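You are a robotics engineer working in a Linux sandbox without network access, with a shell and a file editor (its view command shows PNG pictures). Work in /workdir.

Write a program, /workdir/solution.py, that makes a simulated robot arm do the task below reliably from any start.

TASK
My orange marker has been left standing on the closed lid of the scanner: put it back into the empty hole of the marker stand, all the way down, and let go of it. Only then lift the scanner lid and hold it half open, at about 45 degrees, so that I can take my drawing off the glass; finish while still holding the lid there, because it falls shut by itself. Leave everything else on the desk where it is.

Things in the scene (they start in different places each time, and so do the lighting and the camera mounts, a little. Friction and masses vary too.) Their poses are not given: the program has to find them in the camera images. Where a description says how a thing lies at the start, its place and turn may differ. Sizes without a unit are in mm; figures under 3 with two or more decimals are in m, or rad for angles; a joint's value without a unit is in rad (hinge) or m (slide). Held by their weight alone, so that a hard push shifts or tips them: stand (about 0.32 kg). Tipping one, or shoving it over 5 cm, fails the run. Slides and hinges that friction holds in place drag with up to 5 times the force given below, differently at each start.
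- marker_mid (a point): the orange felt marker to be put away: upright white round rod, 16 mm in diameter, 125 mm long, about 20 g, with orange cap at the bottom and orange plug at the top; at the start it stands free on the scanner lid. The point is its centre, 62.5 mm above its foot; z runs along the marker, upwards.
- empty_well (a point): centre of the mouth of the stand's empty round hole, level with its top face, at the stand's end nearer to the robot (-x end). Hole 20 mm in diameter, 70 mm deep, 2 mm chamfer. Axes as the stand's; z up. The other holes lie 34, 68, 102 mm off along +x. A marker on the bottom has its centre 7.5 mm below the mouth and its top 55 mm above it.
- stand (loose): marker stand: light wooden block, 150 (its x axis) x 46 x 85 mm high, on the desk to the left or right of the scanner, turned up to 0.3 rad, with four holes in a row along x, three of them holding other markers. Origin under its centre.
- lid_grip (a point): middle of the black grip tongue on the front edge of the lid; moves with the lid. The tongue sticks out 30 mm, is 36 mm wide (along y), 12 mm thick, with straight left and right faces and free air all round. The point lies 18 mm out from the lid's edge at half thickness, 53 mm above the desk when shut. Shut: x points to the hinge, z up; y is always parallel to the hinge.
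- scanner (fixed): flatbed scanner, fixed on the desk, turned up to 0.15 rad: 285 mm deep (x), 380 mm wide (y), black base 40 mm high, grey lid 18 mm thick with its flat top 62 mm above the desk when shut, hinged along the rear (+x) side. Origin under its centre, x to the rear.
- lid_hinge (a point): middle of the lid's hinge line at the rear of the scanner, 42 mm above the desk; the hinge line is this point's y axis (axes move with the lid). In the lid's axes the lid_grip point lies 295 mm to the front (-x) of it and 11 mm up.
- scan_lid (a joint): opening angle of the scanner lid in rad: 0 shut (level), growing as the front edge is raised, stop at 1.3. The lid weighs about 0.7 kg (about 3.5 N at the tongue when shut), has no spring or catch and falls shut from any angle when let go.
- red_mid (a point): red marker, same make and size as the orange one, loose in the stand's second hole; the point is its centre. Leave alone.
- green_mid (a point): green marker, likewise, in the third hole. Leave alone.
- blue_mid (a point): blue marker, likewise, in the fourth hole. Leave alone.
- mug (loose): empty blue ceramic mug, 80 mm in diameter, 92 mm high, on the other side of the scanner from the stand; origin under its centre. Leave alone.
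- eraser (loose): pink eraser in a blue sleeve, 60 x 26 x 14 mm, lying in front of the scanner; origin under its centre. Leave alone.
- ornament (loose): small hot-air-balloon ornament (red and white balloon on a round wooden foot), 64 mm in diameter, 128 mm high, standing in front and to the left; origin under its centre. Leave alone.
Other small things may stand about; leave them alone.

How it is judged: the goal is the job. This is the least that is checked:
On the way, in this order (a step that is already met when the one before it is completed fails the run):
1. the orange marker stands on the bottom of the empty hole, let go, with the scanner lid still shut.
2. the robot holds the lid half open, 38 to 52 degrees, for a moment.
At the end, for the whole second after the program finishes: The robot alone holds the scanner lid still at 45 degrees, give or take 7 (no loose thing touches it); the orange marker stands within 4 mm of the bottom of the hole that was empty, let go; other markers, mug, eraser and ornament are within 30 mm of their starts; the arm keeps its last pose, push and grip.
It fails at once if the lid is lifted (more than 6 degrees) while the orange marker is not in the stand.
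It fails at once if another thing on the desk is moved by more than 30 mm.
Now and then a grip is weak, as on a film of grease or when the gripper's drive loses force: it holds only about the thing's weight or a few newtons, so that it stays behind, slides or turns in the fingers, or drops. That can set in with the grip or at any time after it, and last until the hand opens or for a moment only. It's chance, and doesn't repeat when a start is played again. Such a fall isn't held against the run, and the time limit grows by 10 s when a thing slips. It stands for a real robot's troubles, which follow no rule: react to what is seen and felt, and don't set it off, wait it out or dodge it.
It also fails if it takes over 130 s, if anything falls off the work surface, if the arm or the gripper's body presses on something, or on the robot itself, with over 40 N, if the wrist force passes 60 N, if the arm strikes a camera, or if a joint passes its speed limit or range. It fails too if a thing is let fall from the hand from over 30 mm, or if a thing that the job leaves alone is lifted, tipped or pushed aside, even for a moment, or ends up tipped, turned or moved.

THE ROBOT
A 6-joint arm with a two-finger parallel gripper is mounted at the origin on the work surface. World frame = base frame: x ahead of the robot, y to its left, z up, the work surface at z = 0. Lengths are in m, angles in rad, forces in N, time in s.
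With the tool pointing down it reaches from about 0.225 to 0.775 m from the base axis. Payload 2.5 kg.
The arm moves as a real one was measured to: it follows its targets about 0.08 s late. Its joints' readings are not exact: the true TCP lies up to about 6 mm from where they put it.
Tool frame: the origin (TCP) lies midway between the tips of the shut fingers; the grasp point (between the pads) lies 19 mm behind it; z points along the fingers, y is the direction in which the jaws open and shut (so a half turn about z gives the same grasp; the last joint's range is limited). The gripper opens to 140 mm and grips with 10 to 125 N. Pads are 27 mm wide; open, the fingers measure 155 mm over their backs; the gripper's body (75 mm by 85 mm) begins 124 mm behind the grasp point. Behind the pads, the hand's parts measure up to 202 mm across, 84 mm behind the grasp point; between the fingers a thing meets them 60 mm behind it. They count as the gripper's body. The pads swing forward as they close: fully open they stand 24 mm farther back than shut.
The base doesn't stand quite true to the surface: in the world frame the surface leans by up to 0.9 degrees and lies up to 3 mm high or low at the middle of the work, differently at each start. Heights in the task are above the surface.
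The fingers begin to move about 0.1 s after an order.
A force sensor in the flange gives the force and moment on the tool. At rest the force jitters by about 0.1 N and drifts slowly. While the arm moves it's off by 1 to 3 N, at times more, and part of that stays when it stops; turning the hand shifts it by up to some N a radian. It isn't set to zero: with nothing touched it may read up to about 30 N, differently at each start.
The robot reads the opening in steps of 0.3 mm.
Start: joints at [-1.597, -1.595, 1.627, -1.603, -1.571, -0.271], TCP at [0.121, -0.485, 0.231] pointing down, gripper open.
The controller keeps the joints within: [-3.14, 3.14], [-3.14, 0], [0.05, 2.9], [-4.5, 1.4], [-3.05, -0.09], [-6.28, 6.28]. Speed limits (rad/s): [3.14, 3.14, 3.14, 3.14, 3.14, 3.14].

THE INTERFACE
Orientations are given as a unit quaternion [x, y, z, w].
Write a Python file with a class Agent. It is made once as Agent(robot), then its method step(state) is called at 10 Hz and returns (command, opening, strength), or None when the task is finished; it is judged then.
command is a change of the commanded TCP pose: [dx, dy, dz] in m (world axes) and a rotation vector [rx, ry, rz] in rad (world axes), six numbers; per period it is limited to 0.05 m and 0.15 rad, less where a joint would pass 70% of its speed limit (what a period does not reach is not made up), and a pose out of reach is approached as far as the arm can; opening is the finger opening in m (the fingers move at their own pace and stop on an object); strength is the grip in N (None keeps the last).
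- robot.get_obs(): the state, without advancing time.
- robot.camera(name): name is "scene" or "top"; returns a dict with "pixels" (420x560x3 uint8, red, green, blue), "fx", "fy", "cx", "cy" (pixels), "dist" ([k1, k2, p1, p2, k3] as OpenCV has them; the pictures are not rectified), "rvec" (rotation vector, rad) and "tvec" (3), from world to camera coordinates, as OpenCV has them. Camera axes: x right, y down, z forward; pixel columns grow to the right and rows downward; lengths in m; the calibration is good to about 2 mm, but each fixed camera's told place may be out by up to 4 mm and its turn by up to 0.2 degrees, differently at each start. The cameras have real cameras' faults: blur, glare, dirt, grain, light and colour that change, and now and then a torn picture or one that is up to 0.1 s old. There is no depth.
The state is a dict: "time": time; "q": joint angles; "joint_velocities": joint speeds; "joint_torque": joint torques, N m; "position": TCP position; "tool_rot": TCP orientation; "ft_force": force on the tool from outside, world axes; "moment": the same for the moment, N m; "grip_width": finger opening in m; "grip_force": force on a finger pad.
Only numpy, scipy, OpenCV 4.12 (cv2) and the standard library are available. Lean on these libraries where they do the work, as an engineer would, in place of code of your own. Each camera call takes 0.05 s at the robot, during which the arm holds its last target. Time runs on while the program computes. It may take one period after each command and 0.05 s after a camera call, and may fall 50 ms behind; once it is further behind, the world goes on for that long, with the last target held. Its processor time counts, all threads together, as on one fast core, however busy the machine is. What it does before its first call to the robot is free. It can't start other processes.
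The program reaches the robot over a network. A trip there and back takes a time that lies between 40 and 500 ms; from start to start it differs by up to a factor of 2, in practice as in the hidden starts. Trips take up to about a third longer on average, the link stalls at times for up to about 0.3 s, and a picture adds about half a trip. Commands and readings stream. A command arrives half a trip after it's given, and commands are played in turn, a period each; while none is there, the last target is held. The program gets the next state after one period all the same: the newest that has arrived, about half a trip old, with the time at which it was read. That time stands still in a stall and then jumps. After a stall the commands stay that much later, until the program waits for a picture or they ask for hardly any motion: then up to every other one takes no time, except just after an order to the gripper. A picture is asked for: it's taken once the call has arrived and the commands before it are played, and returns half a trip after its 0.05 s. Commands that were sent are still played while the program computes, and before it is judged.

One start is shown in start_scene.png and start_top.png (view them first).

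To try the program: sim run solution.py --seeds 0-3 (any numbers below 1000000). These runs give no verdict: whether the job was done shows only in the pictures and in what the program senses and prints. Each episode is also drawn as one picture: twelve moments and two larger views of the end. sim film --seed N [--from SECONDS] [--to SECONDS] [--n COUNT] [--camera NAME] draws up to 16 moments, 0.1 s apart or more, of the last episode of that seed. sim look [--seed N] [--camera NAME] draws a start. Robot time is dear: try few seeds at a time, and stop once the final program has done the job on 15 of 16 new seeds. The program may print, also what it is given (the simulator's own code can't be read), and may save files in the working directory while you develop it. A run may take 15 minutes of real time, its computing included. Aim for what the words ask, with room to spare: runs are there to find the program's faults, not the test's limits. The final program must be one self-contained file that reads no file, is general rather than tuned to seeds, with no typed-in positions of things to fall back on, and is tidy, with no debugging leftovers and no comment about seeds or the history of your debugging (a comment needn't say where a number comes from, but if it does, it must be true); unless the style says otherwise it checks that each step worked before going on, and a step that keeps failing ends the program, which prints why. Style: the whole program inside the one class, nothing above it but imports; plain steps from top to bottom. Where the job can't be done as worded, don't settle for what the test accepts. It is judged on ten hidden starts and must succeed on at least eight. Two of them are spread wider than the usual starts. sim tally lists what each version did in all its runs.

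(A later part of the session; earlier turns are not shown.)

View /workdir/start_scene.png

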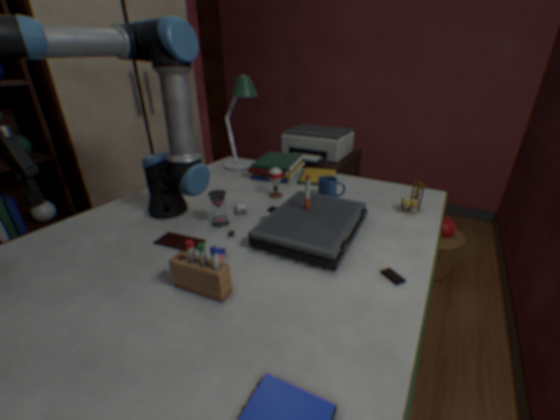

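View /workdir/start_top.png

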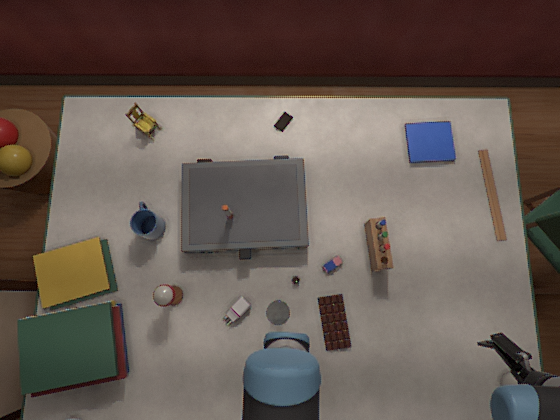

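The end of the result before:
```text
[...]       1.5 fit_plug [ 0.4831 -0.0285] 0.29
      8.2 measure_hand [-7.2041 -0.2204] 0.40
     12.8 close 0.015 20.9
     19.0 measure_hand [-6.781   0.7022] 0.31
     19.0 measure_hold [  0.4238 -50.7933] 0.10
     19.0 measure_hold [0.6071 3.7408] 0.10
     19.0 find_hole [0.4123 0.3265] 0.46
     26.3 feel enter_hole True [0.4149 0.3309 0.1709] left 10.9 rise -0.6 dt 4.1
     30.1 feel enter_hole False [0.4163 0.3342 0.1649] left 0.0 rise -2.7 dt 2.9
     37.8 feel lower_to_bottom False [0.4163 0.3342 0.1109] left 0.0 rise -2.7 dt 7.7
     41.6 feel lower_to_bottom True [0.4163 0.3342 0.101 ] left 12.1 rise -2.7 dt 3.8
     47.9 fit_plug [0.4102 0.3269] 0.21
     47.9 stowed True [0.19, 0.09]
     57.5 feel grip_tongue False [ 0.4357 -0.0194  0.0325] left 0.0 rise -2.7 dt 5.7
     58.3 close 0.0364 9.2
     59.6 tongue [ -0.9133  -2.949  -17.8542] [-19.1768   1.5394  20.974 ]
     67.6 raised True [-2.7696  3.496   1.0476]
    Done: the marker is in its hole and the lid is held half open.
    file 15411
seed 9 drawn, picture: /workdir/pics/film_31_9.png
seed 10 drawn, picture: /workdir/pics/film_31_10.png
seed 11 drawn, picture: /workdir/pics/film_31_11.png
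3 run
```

View /workdir/pics/z.png

```bash
cd /workdir; cat > ent.py <<'E'
import pickle,sys,numpy as np
from dev import *
np.set_printoptions(precision=1,suppress=True,linewidth=200)
for f in sys.argv[1:]:
    log,views,fits,sc,stand=pickle.load(open(f'data/r{f}.pkl','rb'))
    L=[l for l in log if 'enter_hole/feel' in l[0] or 'lower_to' in l[0]]
    zb=L[-1][1]['position'][2]; f0=np.mean([l[1]['ft_force'] for l in L[:8]],0)
    o=stand.hole-views[0][2].eye;o[2]=0;o/=np.linalg.norm(o);t=np.cross([0,0,1],o)
    print('==',f);last=None
    for k,(tag,st,pos,q) in enumerate(L):
        d=(st['position'][2]-zb)*1e3-70
        if (-4<d<1 and k%2==0) or (d<-4 and k%16==0) or (f=='94299' and d>0 and k%8==0):
            F=st['ft_force']-f0;e=st['position']-pos
            print('%.1f d %.1f'%(st['time'],d),'aim',np.array([(pos-L[-1][2])@o,(pos-L[-1][2])@t])*1e3,'F',np.array([F@o,F@t,F[2]]),'defl %.2f %.2f'%(e@o*1e3,e@t*1e3),'%.1f %.1f'%(st['grip_width']*1e3,st['grip_force']))
E
python3 ent.py 94299 44288 53869 79082 12764
```

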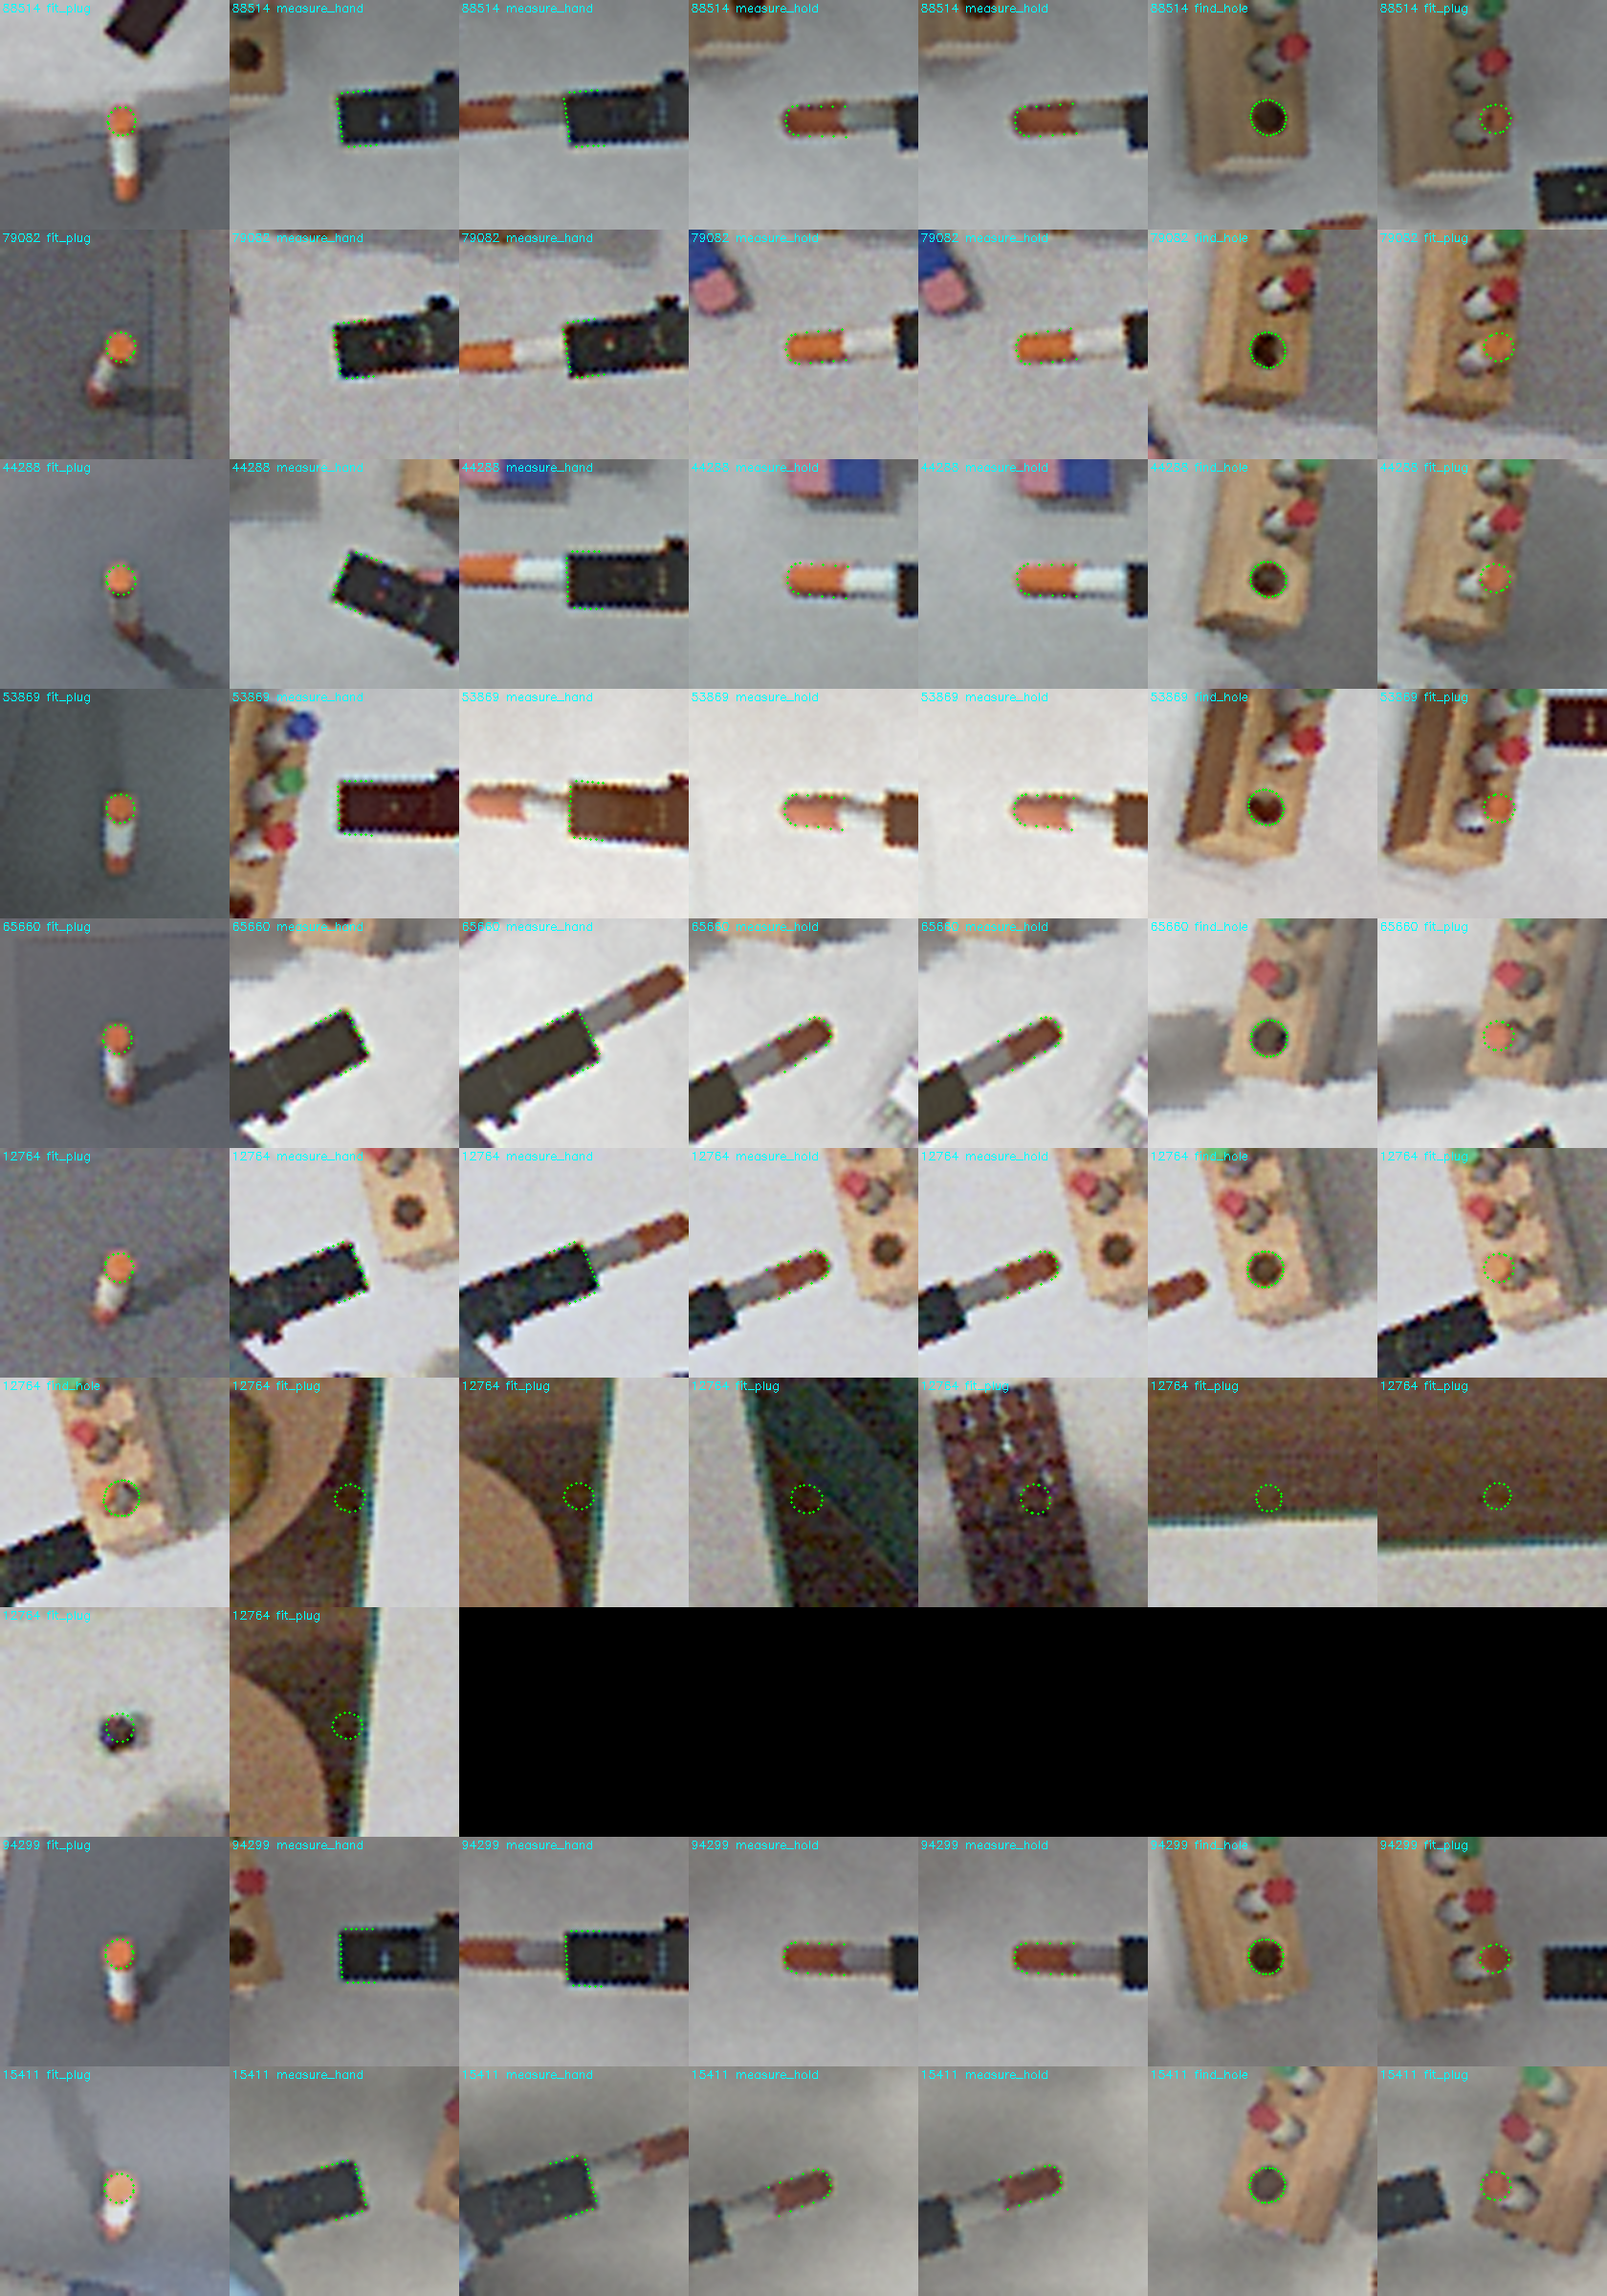

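```text
== 94299
18.7 d 22.5 aim [-3.8 -0. ] F [ 0.3  0.  -0.1] defl -0.03 -0.04 15.6 10.3
19.5 d 20.0 aim [-3.8 -0. ] F [0.2 0.1 0.5] defl 0.01 -0.01 15.6 10.3
20.3 d 16.2 aim [-3.8 -0. ] F [-0.1  0.5  0.1] defl -0.02 -0.01 15.6 10.3
21.1 d 12.5 aim [-3.8 -0. ] F [0.1 0.3 0.3] defl -0.01 0.00 15.6 10.3
21.9 d 8.9 aim [-3.8 -0. ] F [0.4 0.6 1.1] defl 0.04 0.03 15.6 10.3
22.7 d 5.4 aim [-3.8 -0. ] F [0.3 0.9 1.2] defl 0.03 0.02 15.6 10.3
23.5 d 2.0 aim [-3.8 -0. ] F [0.3 0.4 1.3] defl 0.01 0.01 15.6 10.3
23.9 d 0.3 aim [-3.8 -0. ] F [0.1 1.  1.1] defl 0.02 0.02 15.6 10.3
24.1 d -0.1 aim [-3.8 -0. ] F [-0.5  0.3  4.5] defl 0.10 0.06 15.3 21.5
24.3 d -0.1 aim [-3.8 -0. ] F [-0.5  0.3  4.6] defl 0.12 0.07 15.3 21.5
24.5 d -0.1 aim [-3.8 -0. ] F [-0.8  0.6  4.4] defl 0.10 0.07 15.3 21.5
24.7 d -0.1 aim [-3.8 -0. ] F [-0.4  0.5  4.4] defl 0.09 0.06 15.3 21.5
24.9 d -0.1 aim [-3.8 -0. ] F [-0.6  0.3  4.6] defl 0.09 0.06 15.3 21.5
25.1 d -0.1 aim [-3.8 -0. ] F [-0.5  0.4  4.4] defl 0.08 0.07 15.3 21.5
25.3 d -0.1 aim [-3.8 -0. ] F [-0.6  0.4  4.4] defl 0.10 0.06 15.3 21.5
25.5 d -0.1 aim [-3.8 -0. ] F [-0.6  0.5  4.3] defl 0.10 0.06 15.3 21.5
25.7 d -0.1 aim [-3.8 -0. ] F [-0.4  0.3  4.3] defl 0.10 0.07 15.3 21.5
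25.9 d -0.1 aim [-3.8 -0. ] F [-0.4  0.4  4.7] defl 0.08 0.07 15.3 21.5
26.1 d -0.1 aim [-3.8 -0. ] F [-0.6  0.3  4.6] defl 0.11 0.08 15.3 21.5
26.3 d -0.1 aim [-3.8 -0. ] F [-0.4  0.8  4.4] defl 0.08 0.07 15.3 21.5
26.5 d -0.1 aim [-3.8 -0. ] F [-0.6  0.5  4.4] defl 0.10 0.06 15.3 21.5
26.7 d -0.1 aim [-3.8 -0. ] F [-0.4  0.4  4.4] defl 0.08 0.07 15.3 21.5
26.9 d -0.1 aim [-3.8 -0. ] F [-0.5  0.2  4.5] defl 0.10 0.08 15.3 21.5
27.1 d -0.1 aim [-3.8 -0. ] F [-0.4  0.5  4.3] defl 0.10 0.07 15.3 21.5
27.3 d -0.1 aim [-3.8 -0. ] F [-0.6  0.4  4.6] defl 0.09 0.07 15.3 21.5
27.5 d -0.1 aim [-3.8 -0. ] F [-0.7  0.3  4.6] defl 0.09 0.07 15.3 21.5
27.7 d -0.1 aim [-3.8 -0. ] F [-0.6  0.6  4.5] defl 0.10 0.08 15.3 21.5
27.9 d -0.1 aim [-3.8 -0. ] F [-0.7  0.5  4.5] defl 0.10 0.07 15.3 21.5
28.1 d -0.1 aim [-3.8 -0. ] F [-0.6  0.4  4.5] defl 0.11 0.07 15.3 21.5
28.3 d -0.1 aim [-3.8 -0. ] F [-0.6  0.5  4.4] defl 0.10 0.06 15.3 21.5
28.5 d -0.1 aim [-3.8 -0. ] F [-0.7  0.6  4.4] defl 0.10 0.08 15.3 21.5
28.7 d -0.1 aim [-3.8 -0. ] F [-0.5  0.6  4.5] defl 0.10 0.06 15.3 21.5
28.9 d -0.1 aim [-3.8 -0. ] F [-0.8  0.7  4.3] defl 0.07 0.09 15.3 21.5
29.1 d -0.1 aim [-3.8 -0. ] F [-0.5  0.8  4.7] defl 0.09 0.10 15.3 21.5
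29.3 d -0.1 aim [-3.8 -0. ] F [-0.6  0.8  4.6] defl 0.10 0.08 15.3 21.5
29.5 d -0.1 aim [-3.8 -0. ] F [-0.8  0.3  4.4] defl 0.09 0.08 15.3 21.5
29.7 d -0.1 aim [-3.8 -0. ] F [-0.7  0.7  4.3] defl 0.08 0.07 15.3 21.5
29.9 d -0.1 aim [-3.8 -0. ] F [-0.7  0.5  4.7] defl 0.08 0.09 15.3 21.5
30.1 d -0.1 aim [-3.8 -0. ] F [-0.6  0.6  4.5] defl 0.10 0.09 15.3 21.5
30.3 d -0.1 aim [-3.8 -0. ] F [-0.5  0.7  4.2] defl 0.07 0.09 15.3 21.5
30.5 d -0.1 aim [-3.8 -0. ] F [-0.6  0.6  4.5] defl 0.10 0.07 15.3 21.5
30.7 d -0.1 aim [-3.8 -0. ] F [-0.8  0.3  4.7] defl 0.09 0.05 15.3 21.5
30.9 d -0.1 aim [-3.8 -0. ] F [-0.7  0.6  4.5] defl 0.10 0.07 15.3 21.5
31.1 d -0.1 aim [-3.8 -0. ] F [-0.5  0.5  4.7] defl 0.09 0.08 15.3 21.5
31.3 d -0.1 aim [-3.8 -0. ] F [-0.6  0.4  4.7] defl 0.11 0.05 15.3 21.5
31.5 d -0.1 aim [-3.8 -0. ] F [-0.5  0.4  4.6] defl 0.11 0.07 15.3 21.5
31.7 d -0.1 aim [-3.8 -0. ] F [-0.7  0.4  4.7] defl 0.09 0.06 15.3 21.5
31.9 d -0.1 aim [-3.8 -0. ] F [-0.8  0.5  4.4] defl 0.08 0.08 15.3 21.5
32.1 d -0.1 aim [-3.8 -0. ] F [-0.8  0.6  4.5] defl 0.08 0.08 15.3 21.5
32.3 d -0.1 aim [-3.8 -0. ] F [-0.7  0.7  4.5] defl 0.08 0.08 15.3 21.5
32.5 d -0.1 aim [-3.8 -0. ] F [-0.6  0.3  4.7] defl 0.08 0.08 15.3 21.5
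32.7 d -0.1 aim [-3.8 -0. ] F [-0.6  0.5  4.4] defl 0.10 0.08 15.3 21.5
32.9 d -0.1 aim [-3.8 -0. ] F [-0.7  0.4  4.6] defl 0.08 0.08 15.3 21.5
33.1 d -0.1 aim [-3.8 -0. ] F [-0.7  0.3  4.7] defl 0.09 0.07 15.3 21.5
33.3 d -0.1 aim [-3.8 -0. ] F [-0.7  0.4  4.5] defl 0.10 0.08 15.3 21.5
33.5 d -0.1 aim [-3.8 -0. ] F [-0.6 -0.1  4.6] defl 0.08 0.07 15.3 21.5
33.7 d -0.1 aim [-3.8 -0. ] F [-0.7  0.2  4.8] defl 0.07 0.08 15.3 21.5
33.9 d -0.1 aim [-3.8 -0. ] F [-0.9  0.4  4.6] defl 0.08 0.07 15.3 21.5
34.1 d -0.1 aim [-3.8 -0. ] F [-0.5  0.4  4.5] defl 0.11 0.07 15.3 21.5
34.3 d -0.1 aim [-3.8 -0. ] F [-0.5  0.4  4.7] defl 0.10 0.05 15.3 21.5
34.5 d -0.1 aim [-3.8 -0. ] F [-0.5  0.5  4.5] defl 0.09 0.10 15.3 21.5
34.7 d -0.1 aim [-3.8 -0. ] F [-0.4  0.3  4.4] defl 0.10 0.08 15.3 21.5
34.9 d -0.1 aim [-3.8 -0. ] F [-0.7  0.4  4.9] defl 0.09 0.10 15.3 21.5
36.3 d 2.3 aim [0. 0.] F [-0.   0.3  0.5] defl -0.00 -0.01 15.3 21.1
36.7 d 0.8 aim [0. 0.] F [0.4 0.4 0.6] defl 0.01 -0.02 15.3 21.1
36.9 d -0.3 aim [0. 0.] F [0.4 0.5 0.7] defl -0.02 -0.00 15.3 21.1
37.1 d -0.8 aim [0. 0.] F [0.4 0.1 0.8] defl 0.00 -0.00 15.3 21.1
37.3 d -1.8 aim [0. 0.] F [0.  0.2 0.6] defl -0.01 -0.01 15.3 21.1
37.5 d -2.4 aim [0. 0.] F [-0.1  0.7  0.1] defl -0.02 -0.02 15.3 21.1
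37.7 d -3.3 aim [0. 0.] F [-0.6  0.5 -0.5] defl -0.00 -0.01 15.3 21.1
38.7 d -6.5 aim [0. 0.] F [ 0.1  0.4 -0.7] defl 0.03 0.01 15.3 21.1
40.3 d -21.3 aim [0. 0.] F [-0.5  0.8 -0.3] defl -0.02 -0.01 15.3 21.1
41.9 d -35.3 aim [0. 0.] F [ 0.6  0.5 -0.3] defl 0.01 -0.02 15.3 21.1
43.5 d -49.5 aim [0. 0.] F [0.6 0.3 0.2] defl -0.01 -0.01 15.3 21.1
45.1 d -60.1 aim [0. 0.] F [-0.3  1.3 -0.1] defl -0.01 0.00 15.3 21.1
46.7 d -66.8 aim [0. 0.] F [ 0.3  0.9 -0.1] defl -0.02 -0.01 15.3 21.1
== 44288
20.9 d 0.7 aim [-1.1  0. ] F [-0.6 -0.1 -0.3] defl -0.02 -0.01 15.0 21.3
21.1 d -0.1 aim [-1.1  0. ] F [-1.  -0.3  3.5] defl 0.10 0.02 15.0 21.6
22.8 d 0.7 aim [0. 0.] F [-0.8 -0.2 -0.6] defl -0.02 -0.03 15.0 21.3
23.0 d -0.4 aim [0. 0.] F [ 0.1  0.5 -0.7] defl -0.03 -0.03 15.0 21.3
23.2 d -1.1 aim [0. 0.] F [-0.3  0.7 -0.4] defl 0.00 -0.02 15.0 21.3
23.4 d -2.2 aim [0. 0.] F [ 0.   0.1 -0.8] defl -0.03 -0.02 15.0 21.3
23.6 d -2.9 aim [0. 0.] F [-0.2  0.3 -0.8] defl -0.03 -0.00 15.0 21.3
23.8 d -3.9 aim [0. 0.] F [-1.  -0.3 -0.4] defl -0.03 -0.01 15.0 21.3
24.8 d -8.5 aim [0. 0.] F [-0.9 -0.2 -0.7] defl -0.02 -0.03 15.0 21.3
26.4 d -24.0 aim [0. 0.] F [-0.2  0.3 -0.7] defl -0.01 -0.03 15.0 21.3
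28.0 d -39.7 aim [0. 0.] F [ 0.1 -0.5 -0.7] defl -0.00 -0.05 15.0 21.3
29.6 d -55.4 aim [0. 0.] F [-0.6  0.7 -0.1] defl 0.03 0.01 15.0 21.3
31.2 d -63.4 aim [0. 0.] F [0.  0.6 0.2] defl 0.06 0.08 15.0 21.3
32.8 d -70.0 aim [0. 0.] F [-1.  -0.2  6.5] defl 0.26 0.12 15.0 21.9
== 53869
21.1 d 0.7 aim [-0.6 -2.6] F [-0.6 -0.9  0.4] defl -0.00 -0.01 15.0 21.3
21.3 d 0.1 aim [-0.6 -2.6] F [-0.6 -1.1  3.9] defl 0.06 0.02 15.0 21.6
23.3 d 0.2 aim [ 1.5 -2.6] F [-0.3 -0.2  1.8] defl -0.01 -0.02 15.0 21.4
23.5 d -0.2 aim [ 1.5 -2.6] F [-0.7 -0.2  5.2] defl 0.12 0.09 15.0 21.7
25.3 d 0.7 aim [-4.5 -2.6] F [-0.2 -0.4  0.1] defl 0.00 -0.01 15.0 21.3
25.5 d 0.1 aim [-4.5 -2.6] F [-0.5 -0.2  4.6] defl 0.10 0.05 15.0 21.7
27.3 d 0.7 aim [0. 0.] F [-0.7 -0.   0.6] defl 0.01 -0.01 15.0 21.3
27.5 d -0.2 aim [0. 0.] F [-0.  -0.   0.5] defl 0.02 -0.01 15.0 21.3
27.7 d -0.8 aim [0. 0.] F [ 0.3 -0.1  0.8] defl 0.04 0.01 15.0 21.3
27.9 d -1.8 aim [0. 0.] F [0.2 0.  0.6] defl 0.04 -0.00 15.0 21.3
28.1 d -2.5 aim [0. 0.] F [ 0.  -0.7  0.2] defl 0.05 -0.00 15.0 21.3
28.3 d -3.3 aim [0. 0.] F [ 0.7 -0.3 -0.2] defl 0.06 -0.01 15.0 21.3
29.5 d -9.2 aim [0. 0.] F [-0.1 -0.4 -0.6] defl 0.06 -0.01 15.0 21.3
31.1 d -22.9 aim [0. 0.] F [ 0.1 -0.  -0.6] defl 0.08 -0.03 15.0 21.3
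32.7 d -37.2 aim [0. 0.] F [ 0.2 -0.1  0.1] defl 0.10 -0.01 15.0 21.3
34.3 d -51.5 aim [0. 0.] F [ 0.2 -0.3  0.6] defl 0.08 -0.03 15.0 21.3
35.9 d -61.2 aim [0. 0.] F [0.1 0.  0.5] defl 0.05 -0.04 15.0 21.3
37.5 d -67.1 aim [0. 0.] F [ 0.5  0.2 -0.3] defl 0.08 -0.02 15.0 21.3
== 79082
22.0 d 0.9 aim [-3.6  0. ] F [ 1.6 -0.1 -0.2] defl -0.02 -0.01 15.0 20.6
22.2 d 0.1 aim [-3.6  0. ] F [0.9 0.  1.7] defl 0.03 -0.00 15.0 20.7
22.4 d -0.2 aim [-3.6  0. ] F [ 1.  -0.6  5.8] defl 0.20 0.05 15.0 21.2
24.6 d 0.3 aim [0. 0.] F [0.9 0.4 0.2] defl -0.01 -0.02 15.0 20.6
24.8 d -0.5 aim [0. 0.] F [ 1.  -0.3  0. ] defl -0.04 -0.02 15.0 20.6
24.9 d -0.8 aim [0. 0.] F [1.2 0.3 0.3] defl -0.01 -0.01 15.0 20.6
25.1 d -1.9 aim [0. 0.] F [ 0.7  0.3 -0.8] defl -0.01 -0.03 15.0 20.6
25.3 d -2.4 aim [0. 0.] F [ 1.1 -0.  -1. ] defl -0.01 -0.01 15.0 20.6
25.5 d -3.0 aim [0. 0.] F [ 0.8 -0.6  0.2] defl -0.00 -0.01 15.0 20.6
25.7 d -4.0 aim [0. 0.] F [ 0.8 -0.2  0.1] defl -0.02 -0.02 15.0 20.6
27.4 d -12.0 aim [0. 0.] F [ 0.2 -0.5 -0.6] defl -0.02 -0.01 15.0 20.6
28.9 d -24.3 aim [0. 0.] F [ 0.4  0.  -0.1] defl -0.02 -0.03 15.0 20.6
30.5 d -36.7 aim [0. 0.] F [ 0.5 -0.2 -1.1] defl -0.03 -0.01 15.0 20.6
32.1 d -48.8 aim [0. 0.] F [ 0.6  0.  -0.4] defl -0.00 -0.02 15.0 20.6
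33.7 d -59.9 aim [0. 0.] F [ 1.1 -0.4  0.1] defl -0.05 -0.03 15.0 20.6
35.3 d -64.3 aim [0. 0.] F [ 1.4  0.  -0.5] defl -0.01 -0.02 15.0 20.6
36.9 d -69.4 aim [0. 0.] F [ 1.1 -0.  -0.1] defl -0.02 -0.02 15.0 20.6
== 12764
25.0 d 0.6 aim [0. 0.] F [-0.5  0.1 -0. ] defl -0.04 -0.02 15.0 21.3
25.2 d 0.0 aim [0. 0.] F [-0.4  0.3  1.1] defl -0.02 -0.00 15.0 21.3
25.4 d -0.5 aim [0. 0.] F [-0.  -0.4  0.9] defl 0.03 -0.09 15.0 21.3
25.6 d -1.3 aim [0. 0.] F [ 0.3 -0.3  0.6] defl 0.06 -0.04 15.0 21.3
25.8 d -1.8 aim [0. 0.] F [ 0.  -0.3  0.4] defl 0.07 -0.04 15.0 21.3
26.0 d -2.4 aim [0. 0.] F [-0.2 -0.4  0.5] defl 0.07 -0.05 15.0 21.3
26.2 d -3.2 aim [0. 0.] F [ 0.3 -0.2  0.6] defl 0.07 -0.04 15.0 21.3
26.4 d -3.7 aim [0. 0.] F [ 0.4 -0.4  0.6] defl 0.09 -0.06 15.0 21.3
28.0 d -8.8 aim [0. 0.] F [-0.1 -0.2  0.4] defl 0.07 -0.03 15.0 21.3
29.6 d -14.0 aim [0. 0.] F [-0.3 -1.3  1.2] defl 0.06 -0.04 15.0 21.3
31.2 d -25.8 aim [0. 0.] F [0.9 0.1 0.2] defl 0.04 -0.05 15.0 21.3
32.8 d -37.4 aim [0. 0.] F [-0.4 -0.9  0.4] defl 0.00 -0.01 15.0 21.3
34.4 d -49.2 aim [0. 0.] F [-0.5 -0.1  0.2] defl -0.01 -0.02 15.0 21.3
36.0 d -59.1 aim [0. 0.] F [-0.3  0.3  0.4] defl -0.03 0.00 15.0 21.3
37.6 d -64.5 aim [0. 0.] F [ 0.1 -0.4  0.2] defl -0.04 0.00 15.0 21.3
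39.2 d -69.8 aim [0. 0.] F [-0.1 -0.7  0.3] defl -0.03 0.01 15.0 21.3
```

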